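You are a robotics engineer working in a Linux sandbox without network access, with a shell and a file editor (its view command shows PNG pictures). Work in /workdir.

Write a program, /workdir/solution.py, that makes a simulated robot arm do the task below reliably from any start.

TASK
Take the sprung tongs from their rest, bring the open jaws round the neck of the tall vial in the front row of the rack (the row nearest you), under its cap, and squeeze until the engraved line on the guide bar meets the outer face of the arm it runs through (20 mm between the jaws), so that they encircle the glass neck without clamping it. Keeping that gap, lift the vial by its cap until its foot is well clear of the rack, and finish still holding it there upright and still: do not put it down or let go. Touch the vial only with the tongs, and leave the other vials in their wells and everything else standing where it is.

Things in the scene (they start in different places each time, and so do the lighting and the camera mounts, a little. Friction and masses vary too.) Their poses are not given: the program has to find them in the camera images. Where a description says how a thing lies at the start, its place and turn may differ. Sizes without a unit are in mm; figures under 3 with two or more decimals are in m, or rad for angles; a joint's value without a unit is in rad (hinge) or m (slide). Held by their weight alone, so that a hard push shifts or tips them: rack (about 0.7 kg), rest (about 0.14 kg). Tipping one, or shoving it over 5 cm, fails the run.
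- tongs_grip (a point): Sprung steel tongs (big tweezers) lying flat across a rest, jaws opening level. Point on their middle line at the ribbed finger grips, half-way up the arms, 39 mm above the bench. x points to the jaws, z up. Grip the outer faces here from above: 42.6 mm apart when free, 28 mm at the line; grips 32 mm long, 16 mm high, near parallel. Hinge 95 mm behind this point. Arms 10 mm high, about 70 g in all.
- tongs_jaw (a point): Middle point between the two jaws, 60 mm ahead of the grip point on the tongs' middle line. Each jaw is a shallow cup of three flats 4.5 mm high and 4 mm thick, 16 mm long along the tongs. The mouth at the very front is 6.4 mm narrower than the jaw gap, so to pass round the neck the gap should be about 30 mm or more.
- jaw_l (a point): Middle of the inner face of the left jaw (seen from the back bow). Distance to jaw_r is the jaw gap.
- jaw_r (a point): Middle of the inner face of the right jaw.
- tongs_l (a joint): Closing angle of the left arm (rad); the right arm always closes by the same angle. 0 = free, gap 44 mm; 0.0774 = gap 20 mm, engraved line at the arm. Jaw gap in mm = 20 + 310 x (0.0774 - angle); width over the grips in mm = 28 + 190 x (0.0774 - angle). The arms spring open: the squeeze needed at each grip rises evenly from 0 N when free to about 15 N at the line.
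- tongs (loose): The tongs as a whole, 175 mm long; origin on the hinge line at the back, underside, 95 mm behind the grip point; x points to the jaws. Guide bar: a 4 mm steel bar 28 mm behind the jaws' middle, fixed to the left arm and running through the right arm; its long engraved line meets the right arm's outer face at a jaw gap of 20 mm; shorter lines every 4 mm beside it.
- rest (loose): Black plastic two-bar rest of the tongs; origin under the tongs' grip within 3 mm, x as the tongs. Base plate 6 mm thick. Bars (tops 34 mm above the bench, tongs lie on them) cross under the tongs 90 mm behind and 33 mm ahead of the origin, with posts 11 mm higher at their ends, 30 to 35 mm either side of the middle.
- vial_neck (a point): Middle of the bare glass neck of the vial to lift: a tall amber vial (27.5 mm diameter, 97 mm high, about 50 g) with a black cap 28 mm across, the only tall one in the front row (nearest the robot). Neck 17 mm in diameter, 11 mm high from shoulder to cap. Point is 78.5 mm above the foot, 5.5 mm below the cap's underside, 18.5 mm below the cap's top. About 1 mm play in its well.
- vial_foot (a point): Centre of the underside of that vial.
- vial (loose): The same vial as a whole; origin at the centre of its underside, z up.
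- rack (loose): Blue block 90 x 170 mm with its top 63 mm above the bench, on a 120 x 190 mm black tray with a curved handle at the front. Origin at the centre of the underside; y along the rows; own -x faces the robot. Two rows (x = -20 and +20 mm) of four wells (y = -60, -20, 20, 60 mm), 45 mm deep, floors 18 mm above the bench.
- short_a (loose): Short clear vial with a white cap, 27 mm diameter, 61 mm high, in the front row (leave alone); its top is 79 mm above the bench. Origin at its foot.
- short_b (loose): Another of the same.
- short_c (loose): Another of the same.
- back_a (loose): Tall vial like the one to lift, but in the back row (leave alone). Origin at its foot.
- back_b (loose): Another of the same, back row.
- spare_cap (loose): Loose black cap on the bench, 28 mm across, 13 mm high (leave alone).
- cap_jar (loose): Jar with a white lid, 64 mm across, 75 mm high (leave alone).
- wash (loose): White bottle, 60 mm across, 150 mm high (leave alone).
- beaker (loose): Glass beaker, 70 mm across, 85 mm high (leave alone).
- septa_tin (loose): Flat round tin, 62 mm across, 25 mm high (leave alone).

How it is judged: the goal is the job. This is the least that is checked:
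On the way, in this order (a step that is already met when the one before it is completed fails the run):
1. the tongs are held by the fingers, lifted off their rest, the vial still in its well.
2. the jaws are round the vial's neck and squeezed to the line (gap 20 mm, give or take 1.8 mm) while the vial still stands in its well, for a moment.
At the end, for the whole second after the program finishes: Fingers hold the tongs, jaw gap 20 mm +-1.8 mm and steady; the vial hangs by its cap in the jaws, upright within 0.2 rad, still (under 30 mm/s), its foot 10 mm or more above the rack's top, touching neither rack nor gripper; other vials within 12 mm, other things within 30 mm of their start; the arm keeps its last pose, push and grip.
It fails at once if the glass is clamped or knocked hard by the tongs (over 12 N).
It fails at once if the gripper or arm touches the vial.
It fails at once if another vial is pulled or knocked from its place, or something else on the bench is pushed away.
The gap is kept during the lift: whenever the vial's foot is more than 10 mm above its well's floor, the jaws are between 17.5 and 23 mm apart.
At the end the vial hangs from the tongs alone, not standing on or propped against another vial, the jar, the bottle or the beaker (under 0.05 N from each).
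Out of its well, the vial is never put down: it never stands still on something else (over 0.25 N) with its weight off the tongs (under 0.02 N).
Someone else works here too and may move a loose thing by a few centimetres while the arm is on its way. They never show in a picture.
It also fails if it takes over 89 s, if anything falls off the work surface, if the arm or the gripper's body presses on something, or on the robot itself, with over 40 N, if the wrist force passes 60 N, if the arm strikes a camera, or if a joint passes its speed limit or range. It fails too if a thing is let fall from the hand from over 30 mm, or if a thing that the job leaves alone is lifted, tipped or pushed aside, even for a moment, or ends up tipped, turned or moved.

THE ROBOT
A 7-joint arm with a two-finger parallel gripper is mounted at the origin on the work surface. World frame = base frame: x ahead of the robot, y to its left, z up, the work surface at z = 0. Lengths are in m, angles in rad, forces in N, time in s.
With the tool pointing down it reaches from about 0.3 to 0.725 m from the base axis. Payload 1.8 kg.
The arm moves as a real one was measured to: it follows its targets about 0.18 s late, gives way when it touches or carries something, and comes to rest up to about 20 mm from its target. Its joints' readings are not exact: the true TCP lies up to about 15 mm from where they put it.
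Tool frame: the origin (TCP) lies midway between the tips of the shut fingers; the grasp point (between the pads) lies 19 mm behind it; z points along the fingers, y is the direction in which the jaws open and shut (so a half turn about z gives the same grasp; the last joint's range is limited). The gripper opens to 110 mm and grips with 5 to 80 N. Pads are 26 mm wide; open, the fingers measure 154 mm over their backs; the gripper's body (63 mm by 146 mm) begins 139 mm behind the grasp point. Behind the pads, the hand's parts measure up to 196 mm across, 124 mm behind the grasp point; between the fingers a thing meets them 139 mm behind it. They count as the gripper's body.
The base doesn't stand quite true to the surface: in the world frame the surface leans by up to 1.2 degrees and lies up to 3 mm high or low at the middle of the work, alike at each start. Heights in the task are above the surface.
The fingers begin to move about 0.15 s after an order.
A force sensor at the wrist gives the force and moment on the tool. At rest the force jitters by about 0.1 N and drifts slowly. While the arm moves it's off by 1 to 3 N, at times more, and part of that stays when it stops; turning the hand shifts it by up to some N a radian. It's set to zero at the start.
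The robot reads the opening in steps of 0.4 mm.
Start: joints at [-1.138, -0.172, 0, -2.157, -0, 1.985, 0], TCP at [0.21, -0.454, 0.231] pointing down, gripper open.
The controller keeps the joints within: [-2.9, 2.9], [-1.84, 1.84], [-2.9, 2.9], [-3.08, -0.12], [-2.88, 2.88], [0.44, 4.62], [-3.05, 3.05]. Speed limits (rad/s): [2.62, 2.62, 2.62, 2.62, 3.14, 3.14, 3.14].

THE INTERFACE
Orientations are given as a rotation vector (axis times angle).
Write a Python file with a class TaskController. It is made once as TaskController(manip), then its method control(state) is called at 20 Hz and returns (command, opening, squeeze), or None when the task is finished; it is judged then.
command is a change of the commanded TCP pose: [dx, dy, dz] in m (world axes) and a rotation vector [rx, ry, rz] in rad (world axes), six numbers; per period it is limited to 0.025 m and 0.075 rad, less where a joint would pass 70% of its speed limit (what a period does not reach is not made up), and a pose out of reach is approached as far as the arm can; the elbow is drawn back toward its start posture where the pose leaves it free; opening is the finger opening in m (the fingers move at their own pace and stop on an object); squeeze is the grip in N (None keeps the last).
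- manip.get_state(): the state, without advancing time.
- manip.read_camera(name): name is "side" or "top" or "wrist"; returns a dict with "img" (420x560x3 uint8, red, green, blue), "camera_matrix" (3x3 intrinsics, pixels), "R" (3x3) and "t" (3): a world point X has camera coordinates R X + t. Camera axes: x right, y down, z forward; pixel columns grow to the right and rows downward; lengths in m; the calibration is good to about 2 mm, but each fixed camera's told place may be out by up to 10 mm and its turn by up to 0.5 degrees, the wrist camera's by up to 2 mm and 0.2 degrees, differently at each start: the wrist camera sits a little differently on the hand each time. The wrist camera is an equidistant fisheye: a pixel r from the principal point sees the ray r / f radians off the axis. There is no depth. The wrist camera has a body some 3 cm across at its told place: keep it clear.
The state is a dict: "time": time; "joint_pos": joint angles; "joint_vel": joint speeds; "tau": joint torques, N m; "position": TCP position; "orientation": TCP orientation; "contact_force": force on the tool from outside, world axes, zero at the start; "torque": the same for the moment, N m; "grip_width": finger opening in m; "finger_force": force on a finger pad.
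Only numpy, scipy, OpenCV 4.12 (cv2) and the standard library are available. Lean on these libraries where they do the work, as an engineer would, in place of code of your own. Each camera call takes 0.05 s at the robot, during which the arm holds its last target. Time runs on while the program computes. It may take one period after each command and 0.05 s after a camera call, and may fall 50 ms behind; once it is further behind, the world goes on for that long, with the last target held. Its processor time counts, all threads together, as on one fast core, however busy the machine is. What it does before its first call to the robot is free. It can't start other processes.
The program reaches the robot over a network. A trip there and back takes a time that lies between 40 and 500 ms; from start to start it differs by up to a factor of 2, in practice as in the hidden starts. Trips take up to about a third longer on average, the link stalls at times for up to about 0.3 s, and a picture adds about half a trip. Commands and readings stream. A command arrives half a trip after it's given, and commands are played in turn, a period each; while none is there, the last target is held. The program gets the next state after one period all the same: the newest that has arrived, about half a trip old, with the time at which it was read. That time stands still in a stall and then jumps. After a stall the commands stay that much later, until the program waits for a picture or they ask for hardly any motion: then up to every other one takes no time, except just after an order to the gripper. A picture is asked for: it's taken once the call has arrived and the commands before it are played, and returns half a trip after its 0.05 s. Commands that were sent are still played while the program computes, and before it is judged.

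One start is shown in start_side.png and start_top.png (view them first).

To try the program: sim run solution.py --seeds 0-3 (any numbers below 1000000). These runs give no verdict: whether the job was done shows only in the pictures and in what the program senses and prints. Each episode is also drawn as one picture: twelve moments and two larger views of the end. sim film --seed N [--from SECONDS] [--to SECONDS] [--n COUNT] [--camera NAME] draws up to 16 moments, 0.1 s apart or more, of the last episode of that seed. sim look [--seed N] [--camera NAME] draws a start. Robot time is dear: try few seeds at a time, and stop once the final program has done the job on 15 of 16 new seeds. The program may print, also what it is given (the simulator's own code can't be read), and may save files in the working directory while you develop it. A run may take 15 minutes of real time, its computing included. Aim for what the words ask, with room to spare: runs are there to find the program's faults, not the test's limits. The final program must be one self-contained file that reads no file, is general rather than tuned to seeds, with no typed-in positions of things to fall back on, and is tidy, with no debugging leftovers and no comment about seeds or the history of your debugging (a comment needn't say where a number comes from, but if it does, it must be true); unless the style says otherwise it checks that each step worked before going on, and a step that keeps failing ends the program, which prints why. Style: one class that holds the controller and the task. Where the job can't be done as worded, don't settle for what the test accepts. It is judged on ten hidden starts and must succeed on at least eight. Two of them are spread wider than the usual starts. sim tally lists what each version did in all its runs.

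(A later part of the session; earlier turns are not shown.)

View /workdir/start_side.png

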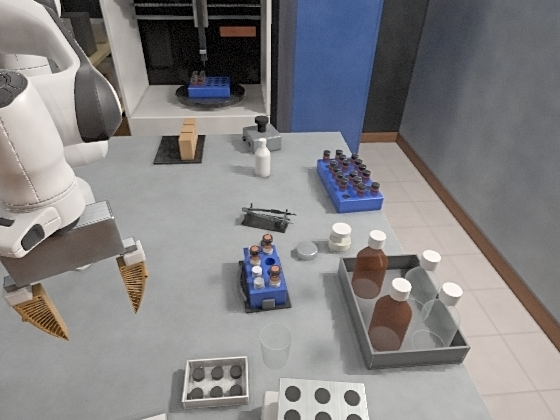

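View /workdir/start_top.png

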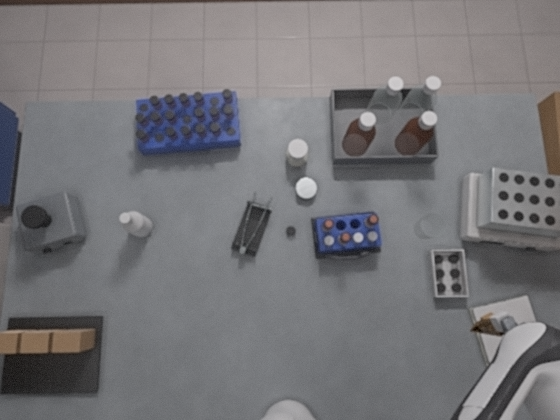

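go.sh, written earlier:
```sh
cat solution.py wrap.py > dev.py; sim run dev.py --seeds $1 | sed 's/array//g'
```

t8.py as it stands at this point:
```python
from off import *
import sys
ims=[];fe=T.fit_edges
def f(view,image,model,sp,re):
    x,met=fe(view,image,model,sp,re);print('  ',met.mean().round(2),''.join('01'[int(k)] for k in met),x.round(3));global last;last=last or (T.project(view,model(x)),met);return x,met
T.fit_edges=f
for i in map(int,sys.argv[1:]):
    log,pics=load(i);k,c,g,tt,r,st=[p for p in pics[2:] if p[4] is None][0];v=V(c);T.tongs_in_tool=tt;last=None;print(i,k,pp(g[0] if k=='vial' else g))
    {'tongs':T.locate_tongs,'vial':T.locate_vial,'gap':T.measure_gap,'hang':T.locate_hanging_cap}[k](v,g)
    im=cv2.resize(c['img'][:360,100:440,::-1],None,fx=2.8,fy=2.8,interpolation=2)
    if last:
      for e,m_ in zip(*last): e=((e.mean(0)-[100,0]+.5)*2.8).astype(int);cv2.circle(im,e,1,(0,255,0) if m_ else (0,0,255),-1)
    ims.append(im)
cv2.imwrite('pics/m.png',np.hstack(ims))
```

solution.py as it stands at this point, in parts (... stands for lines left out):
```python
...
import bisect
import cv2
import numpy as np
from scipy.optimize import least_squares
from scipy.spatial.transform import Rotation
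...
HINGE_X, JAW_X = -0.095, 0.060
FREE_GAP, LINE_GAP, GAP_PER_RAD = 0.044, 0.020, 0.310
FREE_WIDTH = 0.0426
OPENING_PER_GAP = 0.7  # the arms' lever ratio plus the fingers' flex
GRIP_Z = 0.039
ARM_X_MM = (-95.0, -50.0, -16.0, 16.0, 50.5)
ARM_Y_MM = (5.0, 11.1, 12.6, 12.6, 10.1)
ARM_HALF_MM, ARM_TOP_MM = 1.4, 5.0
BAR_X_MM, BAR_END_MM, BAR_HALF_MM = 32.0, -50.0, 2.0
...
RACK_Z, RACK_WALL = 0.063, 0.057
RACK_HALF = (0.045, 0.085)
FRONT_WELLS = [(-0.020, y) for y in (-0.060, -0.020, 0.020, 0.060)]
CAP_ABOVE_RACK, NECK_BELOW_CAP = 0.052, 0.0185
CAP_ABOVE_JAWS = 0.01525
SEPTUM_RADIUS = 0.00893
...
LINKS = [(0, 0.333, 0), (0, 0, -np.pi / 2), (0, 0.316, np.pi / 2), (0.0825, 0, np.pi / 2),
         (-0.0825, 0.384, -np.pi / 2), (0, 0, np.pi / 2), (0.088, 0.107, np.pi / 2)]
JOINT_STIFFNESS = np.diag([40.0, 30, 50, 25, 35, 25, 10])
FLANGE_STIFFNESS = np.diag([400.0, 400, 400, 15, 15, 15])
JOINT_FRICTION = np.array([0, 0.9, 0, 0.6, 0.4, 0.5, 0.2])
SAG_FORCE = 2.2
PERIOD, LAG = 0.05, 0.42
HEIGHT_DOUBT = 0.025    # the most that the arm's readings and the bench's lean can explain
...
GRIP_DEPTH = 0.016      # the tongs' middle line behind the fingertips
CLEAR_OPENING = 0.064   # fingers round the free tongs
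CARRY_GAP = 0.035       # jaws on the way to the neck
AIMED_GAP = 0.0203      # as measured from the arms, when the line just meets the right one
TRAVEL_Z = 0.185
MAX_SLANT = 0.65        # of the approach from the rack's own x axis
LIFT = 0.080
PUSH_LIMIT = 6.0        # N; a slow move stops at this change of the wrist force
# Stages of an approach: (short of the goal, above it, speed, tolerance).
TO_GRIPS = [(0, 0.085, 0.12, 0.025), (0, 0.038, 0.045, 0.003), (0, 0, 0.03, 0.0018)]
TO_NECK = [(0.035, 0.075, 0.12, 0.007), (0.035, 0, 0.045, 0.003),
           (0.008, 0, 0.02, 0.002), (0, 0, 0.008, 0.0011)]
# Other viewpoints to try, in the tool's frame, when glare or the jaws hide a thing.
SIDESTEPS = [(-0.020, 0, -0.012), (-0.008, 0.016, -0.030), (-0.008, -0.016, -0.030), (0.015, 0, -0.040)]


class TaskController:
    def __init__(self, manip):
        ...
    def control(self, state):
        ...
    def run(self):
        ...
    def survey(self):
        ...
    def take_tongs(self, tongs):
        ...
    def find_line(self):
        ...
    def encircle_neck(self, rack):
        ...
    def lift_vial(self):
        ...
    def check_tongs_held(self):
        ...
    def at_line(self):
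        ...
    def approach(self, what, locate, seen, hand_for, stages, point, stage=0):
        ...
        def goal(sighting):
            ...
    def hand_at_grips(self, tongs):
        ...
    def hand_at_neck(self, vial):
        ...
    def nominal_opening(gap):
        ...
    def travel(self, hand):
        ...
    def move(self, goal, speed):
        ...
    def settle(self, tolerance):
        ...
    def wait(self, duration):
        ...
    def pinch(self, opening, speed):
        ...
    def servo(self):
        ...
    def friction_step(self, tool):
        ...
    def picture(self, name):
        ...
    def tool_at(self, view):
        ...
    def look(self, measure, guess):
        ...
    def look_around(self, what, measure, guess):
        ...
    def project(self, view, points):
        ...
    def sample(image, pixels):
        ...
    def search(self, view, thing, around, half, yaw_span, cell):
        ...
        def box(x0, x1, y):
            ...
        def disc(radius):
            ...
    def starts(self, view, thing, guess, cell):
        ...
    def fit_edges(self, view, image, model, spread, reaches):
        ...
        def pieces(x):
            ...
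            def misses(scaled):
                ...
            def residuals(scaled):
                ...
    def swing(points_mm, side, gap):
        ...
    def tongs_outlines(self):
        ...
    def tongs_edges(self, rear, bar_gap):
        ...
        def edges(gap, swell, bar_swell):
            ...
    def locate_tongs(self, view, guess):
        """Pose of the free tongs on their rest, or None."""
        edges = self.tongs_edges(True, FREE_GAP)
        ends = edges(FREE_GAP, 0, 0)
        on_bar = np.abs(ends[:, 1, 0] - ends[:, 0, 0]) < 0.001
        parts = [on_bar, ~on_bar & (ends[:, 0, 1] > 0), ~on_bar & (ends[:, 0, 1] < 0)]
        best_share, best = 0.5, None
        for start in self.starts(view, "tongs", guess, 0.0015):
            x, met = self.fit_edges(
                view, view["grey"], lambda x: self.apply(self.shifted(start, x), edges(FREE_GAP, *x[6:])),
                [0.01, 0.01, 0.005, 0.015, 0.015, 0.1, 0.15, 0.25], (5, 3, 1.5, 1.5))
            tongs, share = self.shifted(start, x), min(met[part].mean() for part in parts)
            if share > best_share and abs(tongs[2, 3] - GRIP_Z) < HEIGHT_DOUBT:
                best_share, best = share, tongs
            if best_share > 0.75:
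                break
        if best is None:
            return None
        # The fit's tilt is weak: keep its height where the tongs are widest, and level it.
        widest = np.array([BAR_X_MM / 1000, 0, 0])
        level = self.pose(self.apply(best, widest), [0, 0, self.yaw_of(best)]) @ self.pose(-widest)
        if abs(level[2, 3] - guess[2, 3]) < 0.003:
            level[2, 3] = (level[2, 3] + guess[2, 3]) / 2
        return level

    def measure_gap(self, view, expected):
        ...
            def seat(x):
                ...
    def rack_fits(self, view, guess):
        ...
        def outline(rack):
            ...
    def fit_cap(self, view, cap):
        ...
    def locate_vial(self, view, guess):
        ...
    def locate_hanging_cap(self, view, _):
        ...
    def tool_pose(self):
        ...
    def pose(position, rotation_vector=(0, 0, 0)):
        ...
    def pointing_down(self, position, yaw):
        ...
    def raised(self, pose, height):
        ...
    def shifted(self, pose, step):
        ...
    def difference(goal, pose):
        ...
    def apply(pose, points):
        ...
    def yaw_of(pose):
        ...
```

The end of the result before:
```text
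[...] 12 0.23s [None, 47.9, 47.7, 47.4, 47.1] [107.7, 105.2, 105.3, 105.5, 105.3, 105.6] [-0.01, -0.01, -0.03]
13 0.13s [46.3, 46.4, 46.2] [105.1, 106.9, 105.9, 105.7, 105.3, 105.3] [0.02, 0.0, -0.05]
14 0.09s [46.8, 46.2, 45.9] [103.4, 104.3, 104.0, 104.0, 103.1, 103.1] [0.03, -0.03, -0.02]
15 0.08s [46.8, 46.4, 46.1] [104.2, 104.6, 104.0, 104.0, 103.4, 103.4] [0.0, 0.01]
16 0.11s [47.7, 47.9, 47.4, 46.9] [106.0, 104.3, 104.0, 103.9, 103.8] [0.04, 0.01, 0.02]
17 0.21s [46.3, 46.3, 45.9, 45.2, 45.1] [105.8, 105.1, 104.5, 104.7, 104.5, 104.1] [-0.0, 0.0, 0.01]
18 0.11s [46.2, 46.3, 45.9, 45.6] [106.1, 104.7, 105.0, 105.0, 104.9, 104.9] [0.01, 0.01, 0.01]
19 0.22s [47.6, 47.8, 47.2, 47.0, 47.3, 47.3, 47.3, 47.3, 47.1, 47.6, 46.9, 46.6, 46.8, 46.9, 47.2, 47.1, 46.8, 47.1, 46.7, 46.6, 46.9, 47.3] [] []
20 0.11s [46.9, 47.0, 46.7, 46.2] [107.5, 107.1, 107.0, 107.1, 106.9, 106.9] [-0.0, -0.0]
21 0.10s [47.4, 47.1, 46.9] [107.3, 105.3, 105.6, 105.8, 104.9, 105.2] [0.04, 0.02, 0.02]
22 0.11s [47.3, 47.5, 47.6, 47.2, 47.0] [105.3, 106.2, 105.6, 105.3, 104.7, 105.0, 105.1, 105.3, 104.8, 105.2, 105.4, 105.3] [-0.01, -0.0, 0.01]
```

```bash
cd /workdir; sed 's/\[p for p in pics\[2:\] if p\[4\] is None\]\[0\]/pics[2]/' t8.py > t8b.py; python3 t8b.py 12 6
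```

View /workdir/pics/m.png

```text
12 tongs [ 481. -273.   39.    0.    0.  150.]
   0.38 001100111000000000000001101000000000010010001111111111111000 [-0.003 -0.001 -0.024 -0.005 -0.005 -0.029  0.252 -0.521]
   0.77 111111111111111111111111110100001111100000011111111101111100 [ 0.002 -0.     0.008  0.007  0.001  0.02  -0.108  0.07 ]
   0.77 111111111111111111111111110100001111100000011111111101111100 [ 0.007  0.     0.008  0.007  0.001  0.02  -0.107  0.068]
   0.77 111111111111111111111111110100001111100000011111111101111100 [-0.003 -0.001  0.008  0.007  0.     0.02  -0.107  0.07 ]
   0.57 111111111111111111111101101000001111110000010001100000000000 [ 0.006 -0.     0.006  0.003 -0.042  0.025 -0.1   -0.158]
   0.65 111111111101111111111111110100001111100000000001111001111000 [-0.002 -0.     0.01  -0.006  0.005  0.01  -0.069 -0.557]
6 tongs [ 508. -189.   39.    0.    0.  400.]
   0.22 111000000100000000000000000111001000100000010011010000000000 [ 0.001 -0.001  0.012  0.001  0.001 -0.038 -0.154  0.022]
   0.85 111111101111111111111111111110001111111100011111111111111100 [ 0.001 -0.     0.01  -0.002  0.023  0.003 -0.182  0.114]
   0.65 111111111111111111111111111110001110111100010000000000110000 [ 0.004  0.     0.008  0.002 -0.012  0.004 -0.169  0.055]
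   0.85 111111101111111111111111111110001111111100011111111111111100 [-0.003 -0.002  0.01  -0.002  0.023  0.003 -0.18   0.114]
   0.65 111111111111111111111111111110001110111100010000000000110000 [ 0.008  0.002  0.008  0.002 -0.012  0.004 -0.166  0.053]
   0.62 111111011101111111111011110000100111100000010011110001111000 [-0.003 -0.001  0.01  -0.004  0.01  -0.009 -0.148  0.356]
```

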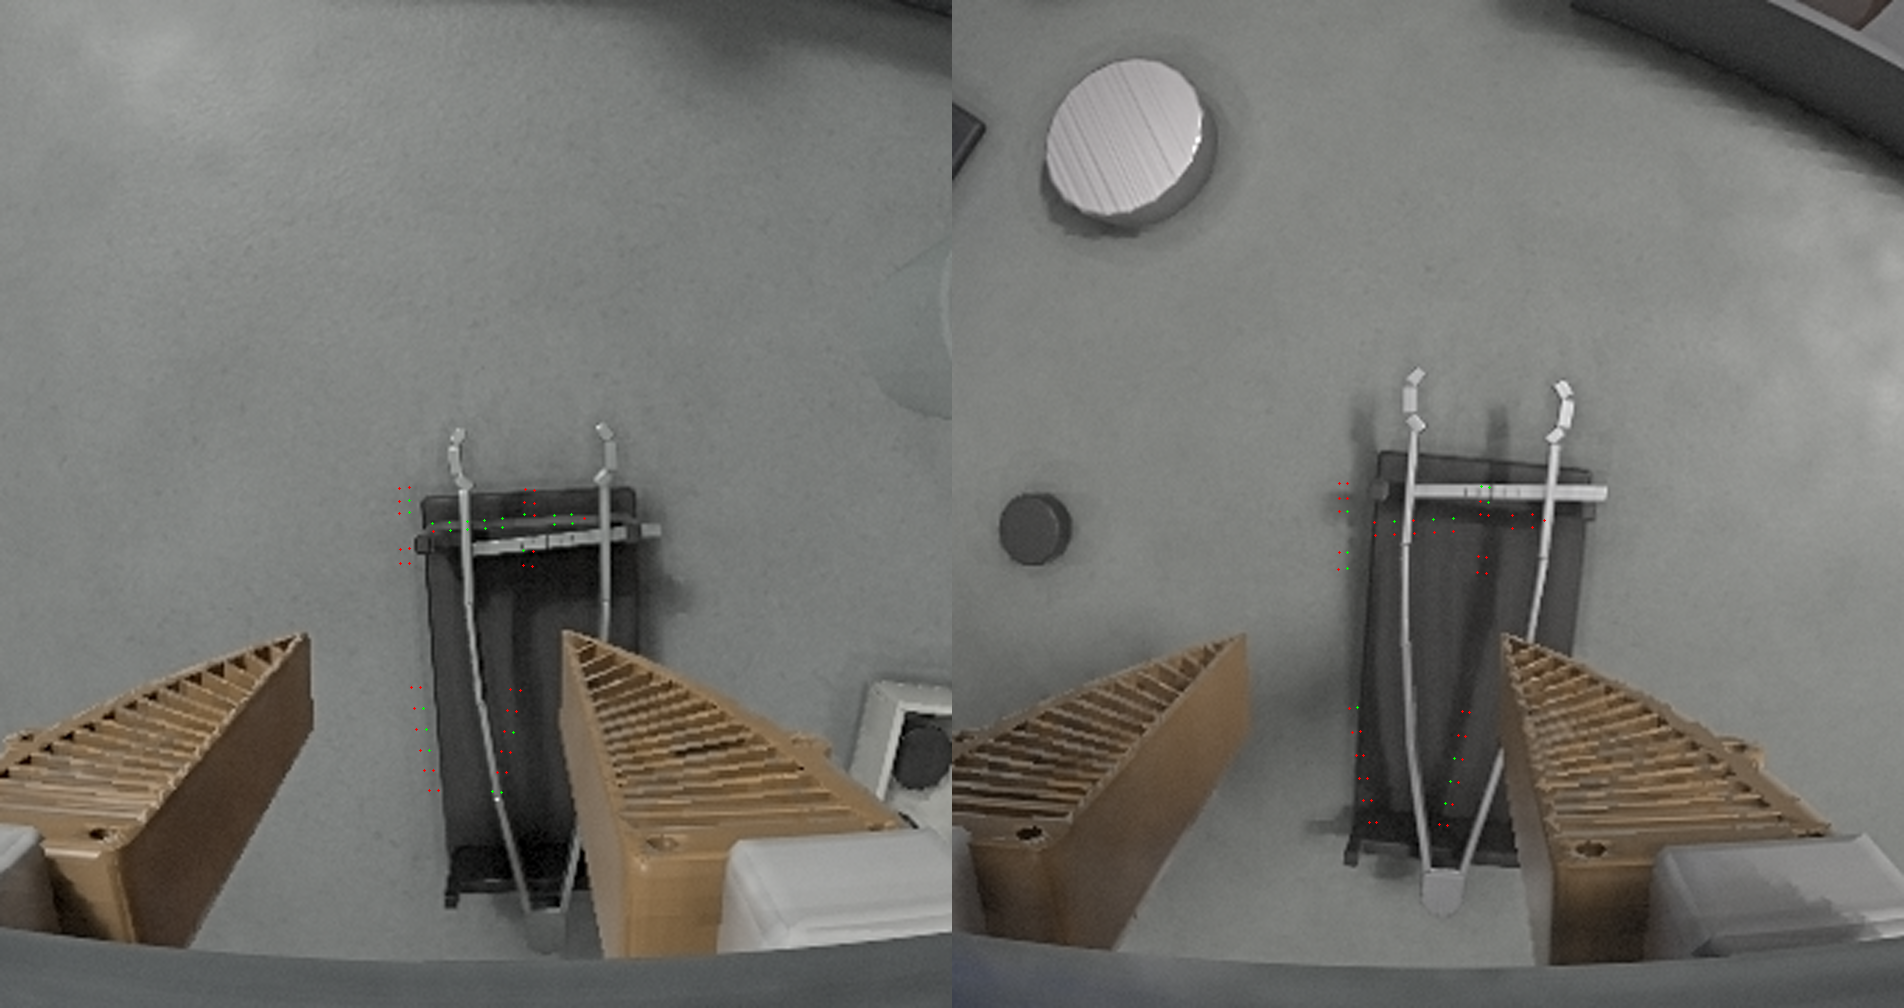

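```bash
cd /workdir; python3 - <<'E'
s=open('solution.py').read()
def rep(a,b):
    global s
    assert a in s,a;s=s.replace(a,b)
rep('''        parts = [on_bar, ~on_bar & (ends[:, 0, 1] > 0), ~on_bar & (ends[:, 0, 1] < 0)]
''','''        front, left = ~on_bar & (ends[:, 0, 0] > 0), ends[:, 0, 1] > 0
        parts = [on_bar, ~on_bar, front & left, front & ~left]  # a finger may hide an arm's rear
''')
rep("TO_GRIPS = [(0, 0.085,","TO_GRIPS = [(0.020, 0.085,")
open('solution.py','w').write(s)
E
OMP_NUM_THREADS=1 OPENBLAS_NUM_THREADS=1 python3 t9.py 1 0 | grep -E "None|^   "; cat solution.py
```

```text
8 0.23s [46.3, 46.4, 45.6, 45.2, 44.8, 45.3] [None, None, None, None] [-0.04, -0.06, -0.05]
"""Lift the tall front-row vial by its cap with the sprung tongs.

The top camera gives rough places.  Everything fine is measured with the wrist
camera, by fitting the edges of known shapes, so that the jaws and the vial are
compared in one camera's frame and the arm's own errors drop out.  The fingers
flex, so the opening that brings the tongs to their line is found by sight too.

Poses are 4 x 4 matrices; lengths are in m unless a name ends in _MM.
"""
import bisect

import cv2
import numpy as np
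from scipy.optimize import least_squares
from scipy.spatial.transform import Rotation

# Tongs: origin at the grip point, x to the jaws; shapes are as at the line.
HINGE_X, JAW_X = -0.095, 0.060
FREE_GAP, LINE_GAP, GAP_PER_RAD = 0.044, 0.020, 0.310
FREE_WIDTH = 0.0426
OPENING_PER_GAP = 0.7  # the arms' lever ratio plus the fingers' flex
GRIP_Z = 0.039
ARM_X_MM = (-95.0, -50.0, -16.0, 16.0, 50.5)
ARM_Y_MM = (5.0, 11.1, 12.6, 12.6, 10.1)
ARM_HALF_MM, ARM_TOP_MM = 1.4, 5.0
BAR_X_MM, BAR_END_MM, BAR_HALF_MM = 32.0, -50.0, 2.0

# Rack: origin at the centre of its top face.
RACK_Z, RACK_WALL = 0.063, 0.057
RACK_HALF = (0.045, 0.085)
FRONT_WELLS = [(-0.020, y) for y in (-0.060, -0.020, 0.020, 0.060)]
CAP_ABOVE_RACK, NECK_BELOW_CAP = 0.052, 0.0185
CAP_ABOVE_JAWS = 0.01525
SEPTUM_RADIUS = 0.00893

# Arm: modified Denavit-Hartenberg rows (a, d, alpha), stiffness and friction.
LINKS = [(0, 0.333, 0), (0, 0, -np.pi / 2), (0, 0.316, np.pi / 2), (0.0825, 0, np.pi / 2),
         (-0.0825, 0.384, -np.pi / 2), (0, 0, np.pi / 2), (0.088, 0.107, np.pi / 2)]
JOINT_STIFFNESS = np.diag([40.0, 30, 50, 25, 35, 25, 10])
FLANGE_STIFFNESS = np.diag([400.0, 400, 400, 15, 15, 15])
JOINT_FRICTION = np.array([0, 0.9, 0, 0.6, 0.4, 0.5, 0.2])
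SAG_FORCE = 2.2
PERIOD, LAG = 0.05, 0.42
HEIGHT_DOUBT = 0.025    # the most that the arm's readings and the bench's lean can explain

# Choices of the plan.
GRIP_DEPTH = 0.016      # the tongs' middle line behind the fingertips
CLEAR_OPENING = 0.064   # fingers round the free tongs
CARRY_GAP = 0.035       # jaws on the way to the neck
AIMED_GAP = 0.0203      # as measured from the arms, when the line just meets the right one
TRAVEL_Z = 0.185
MAX_SLANT = 0.65        # of the approach from the rack's own x axis
LIFT = 0.080
PUSH_LIMIT = 6.0        # N; a slow move stops at this change of the wrist force
# Stages of an approach: (short of the goal, above it, speed, tolerance).
TO_GRIPS = [(0.020, 0.085, 0.12, 0.025), (0, 0.038, 0.045, 0.003), (0, 0, 0.03, 0.0018)]
TO_NECK = [(0.035, 0.075, 0.12, 0.007), (0.035, 0, 0.045, 0.003),
           (0.008, 0, 0.02, 0.002), (0, 0, 0.008, 0.0011)]
# Other viewpoints to try, in the tool's frame, when glare or the jaws hide a thing.
SIDESTEPS = [(-0.020, 0, -0.012), (-0.008, 0.016, -0.030), (-0.008, -0.016, -0.030), (0.015, 0, -0.040)]


class TaskController:
    def __init__(self, manip):
        self.manip = manip
        self.state = None
        self.task = self.run()
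        self.opening, self.squeeze = CLEAR_OPENING, 30.0
        self.target = None          # where the TCP should be
        self.commanded = None       # where the arm has been told to go
        self.trim = np.zeros(6)     # offset between the two, from feedback
        self.preload = np.zeros(6)  # offset between the two, against friction
        self.history = []
        self.correcting = False
        self.tool_in_camera = None
        self.tongs_in_tool = None
        self.line_opening = self.line_force = None

    def control(self, state):
        self.state = state
        if self.target is None:
            self.target = self.commanded = self.tool_pose()
        try:
            next(self.task)
        except StopIteration:
            return None
        except RuntimeError as reason:
            print(f"Stopped at {state['time']:.1f} s: {reason}")
            return None
        return self.servo(), self.opening, self.squeeze

    # ---------------------------------------------------------------- the task

    def run(self):
        tongs, rack = self.survey()
        yield from self.take_tongs(tongs)
        yield from self.find_line()
        yield from self.encircle_neck(rack)
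        yield from self.lift_vial()
        print(f"Done at {self.state['time']:.1f} s: the vial hangs in the jaws.")

    def survey(self):
        """Rough poses of tongs and rack; also notes how the wrist camera is mounted."""
        wrist = self.picture("wrist")
        self.tool_in_camera = wrist["from_world"] @ self.tool_pose()
        top = self.picture("top")
        workspace, half = self.pose([0.55, 0, 0]), (0.26, 0.48)
        rest = self.search(top, "rest", workspace, half, 1.3, 0.003)
        rack = self.search(top, "rack", self.raised(workspace, RACK_Z), half, 0.9, 0.003)
        if rest is None or rack is None:
            raise RuntimeError("the top camera does not show both the tongs and the rack")
        return self.raised(rest, GRIP_Z), rack

    def take_tongs(self, tongs):
        """Come down on the grips, pinch them lightly and lift the tongs off their rest."""
        yield from self.travel(self.hand_at_grips(tongs))
        tongs, tool = yield from self.approach("the tongs", self.locate_tongs, tongs,
                                               self.hand_at_grips, TO_GRIPS, np.zeros(3))
        self.tongs_in_tool = np.linalg.inv(tool) @ tongs
        self.tongs_in_tool[1, 3] = 0.0  # the fingers centre them
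        self.opening = self.nominal_opening(FREE_GAP) + 0.007
        yield from self.wait(0.3)
        yield from self.pinch(self.nominal_opening(CARRY_GAP), 0.015)
        if not (yield from self.move(self.raised(self.target, 0.022), 0.014)):
            raise RuntimeError("the tongs catch on their rest")
        yield from self.settle(0.003)
        self.check_tongs_held()

    def find_line(self):
        """Trial squeeze over the dark rest, to learn the opening and pad force at the line."""
        carry_opening, expected = self.opening, CARRY_GAP
        for _ in range(6):
            gap, _ = yield from self.look_around("the tongs in the hand", self.measure_gap, expected)
            if abs(gap - AIMED_GAP) < 0.00035:
                break
            yield from self.pinch(self.opening + (AIMED_GAP - gap) * OPENING_PER_GAP, 0.02)
            expected = AIMED_GAP
        else:
            raise RuntimeError("the tongs cannot be squeezed to their line")
        self.line_opening, self.line_force = self.opening, self.state["finger_force"]
        self.squeeze = self.line_force + 4.0  # too little to harm the glass, should the jaws meet it
        yield from self.pinch(carry_opening, 0.03)

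    def encircle_neck(self, rack):
        """Bring the open jaws round the neck and squeeze them to the line."""
        carry_opening = self.opening
        yield from self.move(self.raised(self.target, TRAVEL_Z - self.target[2, 3]), 0.15)
        yield from self.travel(self.hand_at_neck((rack, rack[:3, 3])) @ self.pose([-0.065, 0, 0]))
        yield from self.settle(0.008)
        self.check_tongs_held()
        vial, _ = yield from self.look_around("the vial", self.locate_vial, (rack, None))
        jaws = self.apply(self.tongs_in_tool, [JAW_X, 0, 0])
        stage = 0
        for rise in (0.0, 0.003, -0.003):
            vial, _ = yield from self.approach("the vial", self.locate_vial, vial,
                                               lambda seen: self.raised(self.hand_at_neck(seen), rise),
                                               TO_NECK, jaws, stage)
            yield from self.pinch(self.line_opening, 0.008)
            if self.at_line():
                return
            yield from self.pinch(carry_opening, 0.02)
            stage = len(TO_NECK) - 1
        raise RuntimeError("the jaws do not close to the line round the neck")

    def lift_vial(self):
        """Draw the vial straight out of its well and check that it came along."""
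        for height, speed in ((0.010, 0.005), (LIFT - 0.010, 0.02)):
            if not (yield from self.move(self.raised(self.target, height), speed)):
                raise RuntimeError("the vial sticks in its well")
        yield from self.settle(0.003)
        self.correcting = False
        yield from self.wait(1.5)
        cap, _ = yield from self.look(self.locate_hanging_cap, None)
        if cap is None:
            raise RuntimeError("the vial's cap is not seen on the jaws")
        if not self.at_line():
            raise RuntimeError("the tongs are no longer at their line")

    def check_tongs_held(self):
        if self.state["finger_force"] < 2.0:
            raise RuntimeError("the fingers do not hold the tongs")

    def at_line(self):
        """The tongs are a spring, so the pad force tells their gap, or that the jaws are blocked."""
        return abs(self.state["finger_force"] - self.line_force) < 1.0

    def approach(self, what, locate, seen, hand_for, stages, point, stage=0):
        """Go through the stages to hand_for(seen), looking afresh at each, until the point
        (in the tool frame) is in place.  Backs off a stage if the thing has moved, is hidden
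        or is in the way.  Returns the last sighting and the TCP's pose, and holds the arm there."""
        def goal(sighting):
            return hand_for(sighting) @ self.pose([-stages[stage][0], 0, -stages[stage][1]])

        slack = 0.0
        for _ in range(len(stages) + 9):
            speed, tolerance = stages[stage][2:]
            sighting, miss = None, np.inf
            if (yield from self.move(goal(seen), speed)):
                yield from self.settle(0.6 * tolerance)
                sighting, tool = yield from (self.look(locate, seen) if stage
                                             else self.look_around(what, locate, seen))
            if sighting is not None:
                miss = np.linalg.norm(self.apply(goal(sighting), point) - self.apply(tool, point))
            if stage and miss > 0.008:
                stage -= 1  # the old sighting leads back the way the hand came
            elif miss > tolerance + slack:
                seen, slack = sighting, slack + 0.0002
            else:
                seen, slack, stage = sighting, 0.0, stage + 1
            if stage == len(stages):
                self.target, self.correcting = tool, False
                return seen, tool
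        raise RuntimeError(f"the hand does not come into place at {what}")

    # ------------------------------------------------------------ hand targets

    def hand_at_grips(self, tongs):
        """TCP pose, pointing down, that has the pads at the grips."""
        return self.pointing_down(tongs[:3, 3] - [0, 0, GRIP_DEPTH], self.yaw_of(tongs))

    def hand_at_neck(self, vial):
        """TCP pose, pointing down, that has the jaws' middle at the neck.  The tongs point
        away from the robot's base, which keeps their tail over the clear part of the bench,
        as far as the neighbouring vials allow."""
        rack, neck = vial
        square = self.yaw_of(rack)
        yaw = np.clip(np.arctan2(neck[1], neck[0]), square - MAX_SLANT, square + MAX_SLANT)
        return self.pointing_down(neck, yaw) @ self.pose(-self.apply(self.tongs_in_tool, [JAW_X, 0, 0]))

    @staticmethod
    def nominal_opening(gap):
        return FREE_WIDTH - (FREE_GAP - gap) * OPENING_PER_GAP

    # ------------------------------------------------------------------ motion

    def travel(self, hand):
        """Go to the place above a TCP pose, at a height that clears everything on the bench."""
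        yield from self.move(self.raised(hand, TRAVEL_Z - hand[2, 3]), 0.3)

    def move(self, goal, speed):
        """Smooth straight move.  A slow one is corrected on its way, and returns False
        if it had to stop because the hand met something."""
        start, step = self.target, self.difference(goal, self.target)
        duration = 1.5 * max(np.linalg.norm(step[:3]) / speed, np.linalg.norm(step[3:]) / 0.9, 0.2)
        self.correcting = slow = speed < 0.05
        force, pushes = self.state["contact_force"], 0
        for u in np.linspace(0, 1, int(duration / PERIOD) + 2)[1:]:
            self.target = self.shifted(start, step * u * u * (3 - 2 * u))
            yield
            pushed = slow and np.linalg.norm(self.state["contact_force"] - force) > PUSH_LIMIT
            pushes = pushes + 1 if pushed else 0
            if pushes >= 3:
                self.target = self.tool_pose()
                yield from self.wait(LAG)
                return False
        return True

    def settle(self, tolerance):
        """Wait, for 2 s at most, until the arm is still and near its target."""
        yield from self.wait(LAG)
        self.correcting = True
        errors = []
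        for _ in range(round(2.0 / PERIOD)):
            errors.append(self.difference(self.target, self.tool_pose()) * [1, 1, 1, 0.1, 0.1, 0.1])
            still = len(errors) > 4 and np.linalg.norm(errors[-1] - errors[-5]) < min(tolerance / 3, 0.001)
            if still and np.linalg.norm(errors[-1]) < tolerance:
                return
            yield

    def wait(self, duration):
        for _ in range(round(duration / PERIOD)):
            yield

    def pinch(self, opening, speed):
        """Ramp the fingers to an opening and wait until the pad force is steady."""
        count = int(abs(opening - self.opening) / speed / PERIOD) + 2
        for self.opening in np.linspace(self.opening, opening, count)[1:]:
            yield
        until = self.state["time"] + 0.8
        forces = []
        while len(forces) < 40:
            yield
            forces.append(self.state["finger_force"])
            if self.state["time"] > until and np.ptp(forces[-4:]) < 0.1:
                break

    def servo(self):
        """The command that follows the target despite the arm's sag and friction."""
        now, tool = self.state["time"], self.tool_pose()
        if self.correcting and self.history and now > self.history[-1][0]:
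            index = max(bisect.bisect(self.history, now - LAG, key=lambda entry: entry[0]) - 1, 0)
            _, old_target, old_trim = self.history[index]
            self.trim = self.trim + 0.12 * (self.difference(old_target, tool) + old_trim - self.trim)
        if self.correcting:
            self.preload = self.preload + self.friction_step(tool)
        self.history.append((now, self.target, self.trim))
        wanted = self.shifted(self.target, self.trim + self.preload)
        command = self.difference(wanted, self.commanded)
        command /= max(1.0, np.linalg.norm(command[:3]) / 0.024, np.linalg.norm(command[3:]) / 0.07)
        self.commanded = self.shifted(self.commanded, command)
        return command

    def friction_step(self, tool):
        """Extra offset that loads each joint that has to turn up to near its breakaway torque."""
        frame, frames = np.eye(4), []
        for (a, d, alpha), angle in zip(LINKS, self.state["joint_pos"]):
< truncated lines 308-371 >
... where, in a plan view, its outline
        is best filled with its colour and the bench around it is not.  The plan lies at the
        height of the pose `around`, and reaches `half` from it in x and y."""
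        def box(x0, x1, y):
            return [np.array([(x0, -y), (x1, -y), (x1, y), (x0, y)])]

        def disc(radius):
            return cv2.getStructuringElement(cv2.MORPH_ELLIPSE, (2 * round(radius / cell) + 1,) * 2)

        reach = round(0.125 / cell)
        xs, ys = (c + cell * np.arange(-round(h / cell) - reach, round(h / cell) + reach + 1)
                  for c, h in zip(around[:2, 3], half))
        grid = np.stack(np.broadcast_arrays(xs, ys[:, None], around[2, 3]), axis=-1)
        pixels = self.project(view, grid)
        grey, blue = (self.sample(view[channel], pixels) for channel in ("grey", "blue"))
        if thing == "rack":
            plan = (blue - 14) / 20
            outlines, margin = box(-RACK_HALF[0], RACK_HALF[0], RACK_HALF[1]), 0.025
        elif thing == "rest":
            bench = cv2.medianBlur(grey.clip(1, 255).astype(np.uint8), 2 * reach + 1)
            within_reach = np.linalg.norm(grid[..., :2], axis=-1) < 0.80
            darkness = 0.85 - cv2.morphologyEx(grey, cv2.MORPH_OPEN, disc(0.006)) / bench
            plan = darkness / 0.2 * (np.abs(blue) < 16) * within_reach
            outlines, margin = box(-0.095, 0.045, 0.034), 0.020
        else:
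            plan = cv2.morphologyEx(grey, cv2.MORPH_TOPHAT, disc(0.004)) / 35 * (blue > -20)
            outlines, margin = self.tongs_outlines(), 0.008
        plan = cv2.GaussianBlur(plan.clip(0, 1).astype(np.float32), (0, 0), 1.0)

        best_score, best = 0.15, None
        for angle in self.yaw_of(around) + np.arange(-yaw_span, yaw_span + 0.01, 0.05):
            turn = self.pose([0, 0, 0], [0, 0, angle])
            inside = np.zeros((2 * reach + 1,) * 2, np.uint8)
            for outline in outlines:
                corners = np.round(16 * (outline @ turn[:2, :2].T / cell + reach)).astype(np.int32)
                cv2.fillPoly(inside, [corners], 1, shift=4)
            around = cv2.dilate(inside, disc(margin)) - inside
            template = (inside / inside.sum() - around / around.sum()).astype(np.float32)
            _, score, _, (column, row) = cv2.minMaxLoc(cv2.matchTemplate(plan, template, cv2.TM_CCORR))
            if score > best_score:
                best_score, best = score, self.pose(grid[row + reach, column + reach]) @ turn
        return best

    def starts(self, view, thing, guess, cell):
        """Level poses to start a fit from: the guess, then, for when the thing has
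        been moved, the result of a search around it and places just beside that."""
        yield self.pose(guess[:3, 3], [0, 0, self.yaw_of(guess)])
        found = self.search(view, thing, guess, (0.075, 0.075), 0.5, cell)
        if found is not None:
            for ahead in (0.0, -0.005, 0.005, -0.010, 0.010):
                yield found @ self.pose([ahead, 0, 0])

    def fit_edges(self, view, image, model, spread, reaches):
        """Fit a model's parameters, each about 0 with the given spread, to edges in an image.

        model(parameters) gives short pieces of edge as world end points, brighter on their
        left as seen from above.  One round is made for each reach, in pixels.  Returns the
        parameters and which pieces were met."""
        def pieces(x):
            ends = self.project(view, model(x))
            return ends, ends.mean(axis=1)

        spread = np.asarray(spread, float)
        x = np.zeros(len(spread))
        for reach in reaches:
            ends, middles = pieces(x)
            along = ends[:, 1] - ends[:, 0]
            normals = along[:, ::-1] * [1, -1] / np.linalg.norm(along, axis=1, keepdims=True)
            offsets = np.arange(-reach - 0.75, reach + 0.76, 0.25)
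            points = middles[:, None] + np.linspace(-0.5, 0.5, 8)[:, None] * along[:, None]
            pixels = points[:, :, None] + offsets[:, None] * normals[:, None, None]
            profiles = self.sample(image, pixels.reshape(len(ends), -1, 2))
            profiles = profiles.reshape(pixels.shape[:3]).mean(axis=1)
            slopes = profiles[:, 4:] - profiles[:, :-4]
            peak, rows = slopes[:, 1:-1].argmax(axis=1) + 1, np.arange(len(ends))
            before, top, after = (slopes[rows, peak + k] for k in (-1, 0, 1))
            seen = (top > max(4, 0.15 * np.percentile(top, 75))) & (top >= before) & (top >= after)
            seen &= profiles.min(axis=1) > -22  # in the blue image, orange is a finger or a vial
            seen &= np.all((middles > 3) & (middles < np.array(image.shape[::-1]) - 4), axis=1)
            shift = offsets[peak + 2] + 0.125 * (after - before) / np.maximum(2 * top - before - after, 1e-6)
            found = middles + shift[:, None] * normals

            def misses(scaled):
                return np.sum((pieces(scaled * spread)[1] - found) * normals, axis=1)

            def residuals(scaled):
                """Cauchy loss on the edges, plain squares on the parameters."""
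                width = max(0.2 * reach, 0.35)
                miss = misses(scaled)[seen] / width
                return np.concatenate([width * np.sign(miss) * np.sqrt(np.log1p(miss ** 2)), 0.25 * scaled])

            x = spread * least_squares(residuals, x / spread, xtol=1e-3, ftol=1e-3, max_nfev=15).x
        return x, seen & (np.abs(misses(x / spread)) < 0.7)

    # ------------------------------------------------------------- the tongs

    @staticmethod
    def swing(points_mm, side, gap):
        """Points drawn on the left arm at the line, on the arm of a side (+1 left) at a gap."""
        angle = (gap - LINE_GAP) / GAP_PER_RAD
        points = np.array(points_mm, float) / 1000
        x, y = points[..., 0] - HINGE_X, points[..., 1].copy()
        points[..., 0] = HINGE_X + x * np.cos(angle) - y * np.sin(angle)
        points[..., 1] = side * (x * np.sin(angle) + y * np.cos(angle))
        return points

    def tongs_outlines(self):
        middle = np.column_stack([ARM_X_MM, ARM_Y_MM])
        arm = np.vstack([middle + [0, 0.5], middle[::-1] - [0, 0.5]])
        bar = [(BAR_X_MM + dx, y) for dx, y in ((-1, 10), (1, 10), (1, BAR_END_MM), (-1, BAR_END_MM))]
        return [self.swing(shape, side, FREE_GAP) for shape, side in ((arm, 1), (arm, -1), (bar, 1))]

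    def tongs_edges(self, rear, bar_gap):
        """Function of the gap and of how much wider arms and bar look (mm): edge pieces of
        the top faces, in the tongs' frame.  The bar's pieces avoid the arm at bar_gap."""
        spans = [(18, 23), (23, 28), (36, 40), (40, 44)]
        spans += [(x, x + 8) for x in range(-68, -20, 8)] + [(44, 49)] if rear else []
        xs = np.array(spans, float)
        middle = np.stack(np.broadcast_arrays(xs, np.interp(xs, ARM_X_MM, ARM_Y_MM), ARM_TOP_MM), axis=-1)
        crossing = -11.5 - 820 * (bar_gap - LINE_GAP)
        ys = np.array([(y, y + 6) for y in np.arange(BAR_END_MM + 1, 0, 6) if abs(y + 3 - crossing) > 7])
        bar = np.stack(np.broadcast_arrays(BAR_X_MM, ys, BAR_HALF_MM), axis=-1)
        tip = np.array([[(BAR_X_MM + dx, BAR_END_MM, BAR_HALF_MM) for dx in (-1.2, 1.2)]] * 2)

        def edges(gap, swell, bar_swell):
            out, ahead = np.array([0, ARM_HALF_MM + swell, 0]), np.array([BAR_HALF_MM + bar_swell, 0, 0])
            arm = np.vstack([middle - out, (middle + out)[:, ::-1]])
            rod = np.vstack([bar + ahead, (bar - ahead)[:, ::-1], tip - [0, swell, 0]])
            return np.vstack([self.swing(arm, 1, gap), self.swing(arm, -1, gap)[:, ::-1],
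                              self.swing(rod, 1, gap)])
        return edges

    def locate_tongs(self, view, guess):
        """Pose of the free tongs on their rest, or None."""
        edges = self.tongs_edges(True, FREE_GAP)
        ends = edges(FREE_GAP, 0, 0)
        on_bar = np.abs(ends[:, 1, 0] - ends[:, 0, 0]) < 0.001
        front, left = ~on_bar & (ends[:, 0, 0] > 0), ends[:, 0, 1] > 0
        parts = [on_bar, ~on_bar, front & left, front & ~left]  # a finger may hide an arm's rear
        best_share, best = 0.5, None
        for start in self.starts(view, "tongs", guess, 0.0015):
            x, met = self.fit_edges(
                view, view["grey"], lambda x: self.apply(self.shifted(start, x), edges(FREE_GAP, *x[6:])),
                [0.01, 0.01, 0.005, 0.015, 0.015, 0.1, 0.15, 0.25], (5, 3, 1.5, 1.5))
            tongs, share = self.shifted(start, x), min(met[part].mean() for part in parts)
            if share > best_share and abs(tongs[2, 3] - GRIP_Z) < HEIGHT_DOUBT:
                best_share, best = share, tongs
            if best_share > 0.75:
                break
        if best is None:
            return None
        # The fit's tilt is weak: keep its height where the tongs are widest, and level it.
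        widest = np.array([BAR_X_MM / 1000, 0, 0])
        level = self.pose(self.apply(best, widest), [0, 0, self.yaw_of(best)]) @ self.pose(-widest)
        if abs(level[2, 3] - guess[2, 3]) < 0.003:
            level[2, 3] = (level[2, 3] + guess[2, 3]) / 2
        return level

    def measure_gap(self, view, expected):
        """Jaw gap of the tongs in the hand, or None; updates where they sit in it."""
        tool, edges = self.tool_at(view), self.tongs_edges(False, expected)
        best_share, best = 0.55, None
        for aside in (0.0, -0.002, 0.002):
            def seat(x):
                return self.tongs_in_tool @ self.pose([x[0], x[1] + aside, 0], [0, 0, x[2]])

            x, met = self.fit_edges(
                view, view["grey"], lambda x: self.apply(tool @ seat(x), edges(expected + x[3], *x[4:])),
                [0.003, 0.003, 0.03, 0.004, 0.15, 0.25], (3.5, 2, 1.5))
            if met.mean() > best_share:
                best_share, best = met.mean(), (seat(x), expected + x[3])
        if best is None:
            return None
        self.tongs_in_tool, gap = best
        return gap

    # --------------------------------------------------------------- the vial

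    def rack_fits(self, view, guess):
        """Poses of the rack's top face that fit the picture."""
        corners = np.array([(-1, -1, 0), (1, -1, 0), (1, 1, 0), (-1, 1, 0)]) * (*RACK_HALF, 0)
        counts = (12, 18, 12, 18)
        sides = [np.linspace(a, b, count + 3)[1:-1]
                 for a, b, count in zip(corners, np.roll(corners, -1, axis=0), counts)]
        top = np.vstack([np.stack([side[:-1], side[1:]], axis=1) for side in sides])
        outward = np.cross(top[:, 1] - top[:, 0], [0, 0, 1])

        def outline(rack):
            """Where a wall faces the camera, the blue ends at its foot."""
            camera = self.apply(np.linalg.inv(rack), view["place"])
            facing = np.sum((camera - top[:, 0]) * outward, axis=1) > 0
            return self.apply(rack, top - facing[:, None, None] * [0, 0, RACK_WALL])

        for start in self.starts(view, "rack", guess, 0.002):
            x, met = self.fit_edges(view, view["blue"], lambda x: outline(self.shifted(start, x)),
                                    [0.01, 0.01, 0.005, 0.006, 0.006, 0.1], (8, 4, 2, 1.5))
            rack = self.shifted(start, x)
            sides_met = sum(side.mean() > 0.25 for side in np.split(met, np.cumsum(counts)[:-1]))
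            if met.mean() > 0.45 and sides_met >= 3 and abs(rack[2, 3] - RACK_Z) < HEIGHT_DOUBT:
                yield rack

    def fit_cap(self, view, cap):
        """Centre and radius of the orange septum near a cap-top pose, or None."""
        grid = np.stack(np.broadcast_arrays(*np.meshgrid(*[np.linspace(-0.015, 0.015, 31)] * 2), 0), axis=-1)
        orange = self.sample(-view["blue"], self.project(view, self.apply(cap, grid)))
        inner = cv2.distanceTransform(np.pad(orange > 18, 1).astype(np.uint8), cv2.DIST_L2, 5)[1:-1, 1:-1]
        if inner.max() < 6:
            return None
        start = cap @ self.pose(grid[inner > inner.max() - 1].mean(axis=0))
        angles = np.linspace(0, 2 * np.pi, 25)
        circle = np.column_stack([np.cos(angles), np.sin(angles), 0 * angles])
        edges = np.stack([circle[:-1], circle[1:]], axis=1)
        x, met = self.fit_edges(
            view, view["grey"],
            lambda x: self.apply(start, edges * (SEPTUM_RADIUS + x[2]) + [x[0], x[1], 0]),
            [0.003, 0.003, 0.001], (2.5, 1.5))
        if met.mean() < 0.7:
            return None
        return self.apply(start, [x[0], x[1], 0]), SEPTUM_RADIUS + x[2]

    def locate_vial(self, view, guess):
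        """The rack's pose and the middle of the tall front vial's neck, or None."""
        for rack in self.rack_fits(view, guess[0]):
            caps = [self.fit_cap(view, rack @ self.pose([x, y, CAP_ABOVE_RACK])) for x, y in FRONT_WELLS]
            caps = [cap for cap in caps if cap is not None]
            if len(caps) == 1 and abs(caps[0][1] / SEPTUM_RADIUS - 1) < 0.03:
                # The rack's outline and the septum's size each tell the distance: go between them.
                centre, radius = caps[0]
                centre = view["place"] + (centre - view["place"]) * (SEPTUM_RADIUS / radius) ** 0.5
                return rack, centre - NECK_BELOW_CAP * rack[:3, 2]
        return None

    def locate_hanging_cap(self, view, _):
        """The cap's centre if, by its place and size, it rests on the jaws; else None."""
        top = self.tool_at(view) @ self.tongs_in_tool @ self.pose([JAW_X, 0, CAP_ABOVE_JAWS])
        cap = self.fit_cap(view, top)
        if cap is None or abs(cap[1] / SEPTUM_RADIUS - 1) > 0.06:
            return None
        return cap[0]

    # --------------------------------------------------------------- geometry

    def tool_pose(self):
        return self.pose(self.state["position"], self.state["orientation"])

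    @staticmethod
    def pose(position, rotation_vector=(0, 0, 0)):
        matrix = np.eye(4)
        matrix[:3, :3] = cv2.Rodrigues(np.array(rotation_vector, float))[0]
        matrix[:3, 3] = position
        return matrix

    def pointing_down(self, position, yaw):
        return self.pose(position, [0, 0, yaw]) @ np.diag([1.0, -1, -1, 1])

    def raised(self, pose, height):
        return self.pose([0, 0, height]) @ pose

    def shifted(self, pose, step):
        """A pose moved by step[:3] and turned about its origin by step[3:6], in world axes."""
        moved = self.pose([0, 0, 0], step[3:6]) @ pose
        moved[:3, 3] = pose[:3, 3] + step[:3]
        return moved

    @staticmethod
    def difference(goal, pose):
        """The step that takes a pose to the goal."""
        turn = Rotation.from_matrix(goal[:3, :3] @ pose[:3, :3].T).as_rotvec()
        return np.concatenate([goal[:3, 3] - pose[:3, 3], turn])

    @staticmethod
    def apply(pose, points):
        return np.asarray(points) @ pose[:3, :3].T + pose[:3, 3]

    @staticmethod
    def yaw_of(pose):
        return np.arctan2(pose[1, 0], pose[0, 0])
```

```bash
cd /workdir; python3 - <<'E'
s=open('solution.py').read()
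def rep(a,b):
    global s
    assert a in s,a;s=s.replace(a,b)
rep("around = cv2.dilate(inside, disc(margin)) - inside","ring = cv2.dilate(inside, disc(margin)) - inside");rep("around / around.sum()","ring / ring.sum()")
rep('''        for self.opening in np.linspace(self.opening, opening, count)[1:]:
''','''        for step in np.linspace(self.opening, opening, count)[1:]:
            self.opening = step
''')
rep('''        spans += [(x, x + 8) for x in range(-68, -20, 8)] + [(44, 49)] if rear else []
''','''        if whole:
            spans += [(x, x + 8) for x in range(-68, -20, 8)] + [(44, 49)]
''')
rep("def tongs_edges(self, rear, bar_gap)","def tongs_edges(self, whole, bar_gap)")
rep('''in the tongs' frame.  The bar's pieces avoid the arm at bar_gap."""''','''in the tongs' frame, of the whole tongs or only of the part in front of
        the fingers.  The bar's pieces avoid the place where the arm crosses at bar_gap."""''')
rep('''        crossing = -11.5 - 820 * (bar_gap - LINE_GAP)
''','''        bar_lever = (BAR_X_MM / 1000 - HINGE_X) / (JAW_X - HINGE_X)
        crossing = -np.interp(BAR_X_MM, ARM_X_MM, ARM_Y_MM) - 1000 * bar_lever * (bar_gap - LINE_GAP)
''')
rep("# Arm: modified Denavit-Hartenberg rows (a, d, alpha), stiffness and friction.","# Arm: modified Denavit-Hartenberg rows (a, d, alpha); a rough model of its stiffness,\n# joint friction (N m) and sag (N); the delay from a command to the reading that shows it.")
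open('solution.py','w').write(s)
E
bash go.sh 111,112,59,42 > b3.txt; grep -E "^seed.*ran|peaks|Done|Stopp|Trace|None|fail" b3.txt | cut -c1-170
cat solution.py wrap.py > devb.py; cat >> devb.py <<'E'
    def hand_at_neck(s,v): return s.raised(super().hand_at_neck(v),-0.0052)
    def at_line(s):
        print('pad force',s.state['finger_force'],s.line_force);return super().at_line()
E
sim run devb.py --seeds 5 | sed 's/array//g' | cut -c1-170 | tail -16;  python3 summ.py 23
```

```text
seed 111: ran (55.87 s, 0.42 s of it while the program computed)
  peaks (forces smoothed over 0.04 s; joint_speed as a share of its limit): {'wrist_N': 1.48, 'joint_speed': 0.25}
    Done at 54.4 s: the vial hangs in the jaws.
seed 112: ran (56.17 s, 0.16 s of it while the program computed)
  peaks (forces smoothed over 0.04 s; joint_speed as a share of its limit): {'wrist_N': 1.42, 'joint_speed': 0.14}
    Done at 54.7 s: the vial hangs in the jaws.
seed 59: ran (56.89 s, 0.33 s of it while the program computed)
  peaks (forces smoothed over 0.04 s; joint_speed as a share of its limit): {'wrist_N': 1.42, 'joint_speed': 0.3}
    Done at 55.4 s: the vial hangs in the jaws.
seed 42: ran (50.41 s, 0.08 s of it while the program computed)
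  peaks (forces smoothed over 0.04 s; joint_speed as a share of its limit): {'wrist_N': 1.4, 'joint_speed': 0.13}
    Done at 49.0 s: the vial hangs in the jaws.
    12.3 tongs (([ 644.7,  134. ,   44.1,    0. ,    0. , -403.6]), ([ -1.9,  -0.9, -15.3,  -1.3,   0.3]), 0.93)
    13.6 tongs (([ 644.8,  134. ,   44. ,    0. ,    0. , -404. ]), ([ -0.2,   0.2, -16. ,  -0.1,   0.7]), 0.92)
    19.1 gap 34.61 open 36.30 F 5.62 seat [ -0.5   0.2 -16.   -0.1   0.4] [0.75, 0.75, 0.75]
    20.9 gap 21.18 open 26.28 F 14.74 seat [ -1.4   0.1 -16.   -0.1   4.2] [0.81, 0.81, 0.81]
    22.3 gap 20.17 open 25.67 F 15.34 seat [ -1.4   0.3 -16.   -0.1  -2.7] [0.72, 0.72, 0.72]
    29.2 vial (([ 545.9, -260.6,   72.9,   -5.8,  -15.4, -111.9]), ([ 533.64, -197.21,  106.09]), ([108.65,  45.71, -95.45]), 8.953, [0.8, 1.0])
    31.9 vial (([ 546.9, -259.2,   73.8,   -8.5,  -14.3, -114.1]), ([ 534.68, -196.04,  106.28]), ([ 94.45,   0.34, -69.09]), 8.912, [0.88, 1.0])
    35.4 vial (([ 546.8, -256.1,   72.9,  -14.2,  -16.6, -111.2]), ([ 534.37, -193.16,  105.41]), ([93.47,  2.47,  4.86]), 8.952, [0.85, 1.0])
    38.4 vial (([ 547. , -256.7,   72.5,  -13.9,   -1.3, -111.8]), ([ 534.06, -193.72,  104.81]), ([67.14, -0.52,  5.14]), 8.9, [0.82, 1.0])
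    41.1 vial (([ 546.9, -256.8,   72.5,  -14. ,    0.6, -113.5]), ([ 534.01, -193.91,  104.99]), ([59.59, -0.14,  5.87]), 8.911, [0.8, 1.0])
    pad force 15.357320337091807 15.335970374035828
    54.0 hang (([61.6 , -0.09, 15.25]), 9.009)
    pad force 15.304544352950415 15.335970374035828
    Done at 54.5 s: the vial hangs in the jaws.
seed 5 drawn, picture: /workdir/pics/film_32_5.png
1 run
23 t=54 looks [4, 3, 6] fails 0 jumpT 7/1 jumpR 23/3 gap 20.12 F 15.8/15.8 miss xy [-0.3  0. ] z 1.6 hang [1.9 0.3] r 8.88 liftdev 0.7 rise 80 dF 1.5
24 t=49 looks [3, 3, 6] fails 0 jumpT 8/1 jumpR 14/3 gap 20.33 F 15.3/15.2 miss xy [ 0.2 -0.2] z 0.6 hang [2.5 0.6] r 8.90 liftdev 0.6 rise 80 dF 1.1
25 t=55 looks [3, 3, 6] fails 0 jumpT 15/1 jumpR 10/4 gap 20.30 F 15.2/15.2 miss xy [-0.6  0.1] z 0.7 hang [2.7 0.3] r 8.92 liftdev 0.9 rise 80 dF 1.2
26 t=55 looks [5, 3, 6] fails 0 jumpT 25/1 jumpR 17/3 gap 20.30 F 15.5/15.4 miss xy [-0.1 -0.4] z -1.7 hang [1.4 0.6] r 8.98 liftdev 0.4 rise 80 dF 0.9
27 t=54 looks [4, 3, 5] fails 0 jumpT 14/2 jumpR 24/3 gap 20.17 F 15.3/15.3 miss xy [-0.7  0.7] z 4.0 hang [ 1.6 -0.1] r 9.01 liftdev 0.6 rise 80 dF 1.4
```

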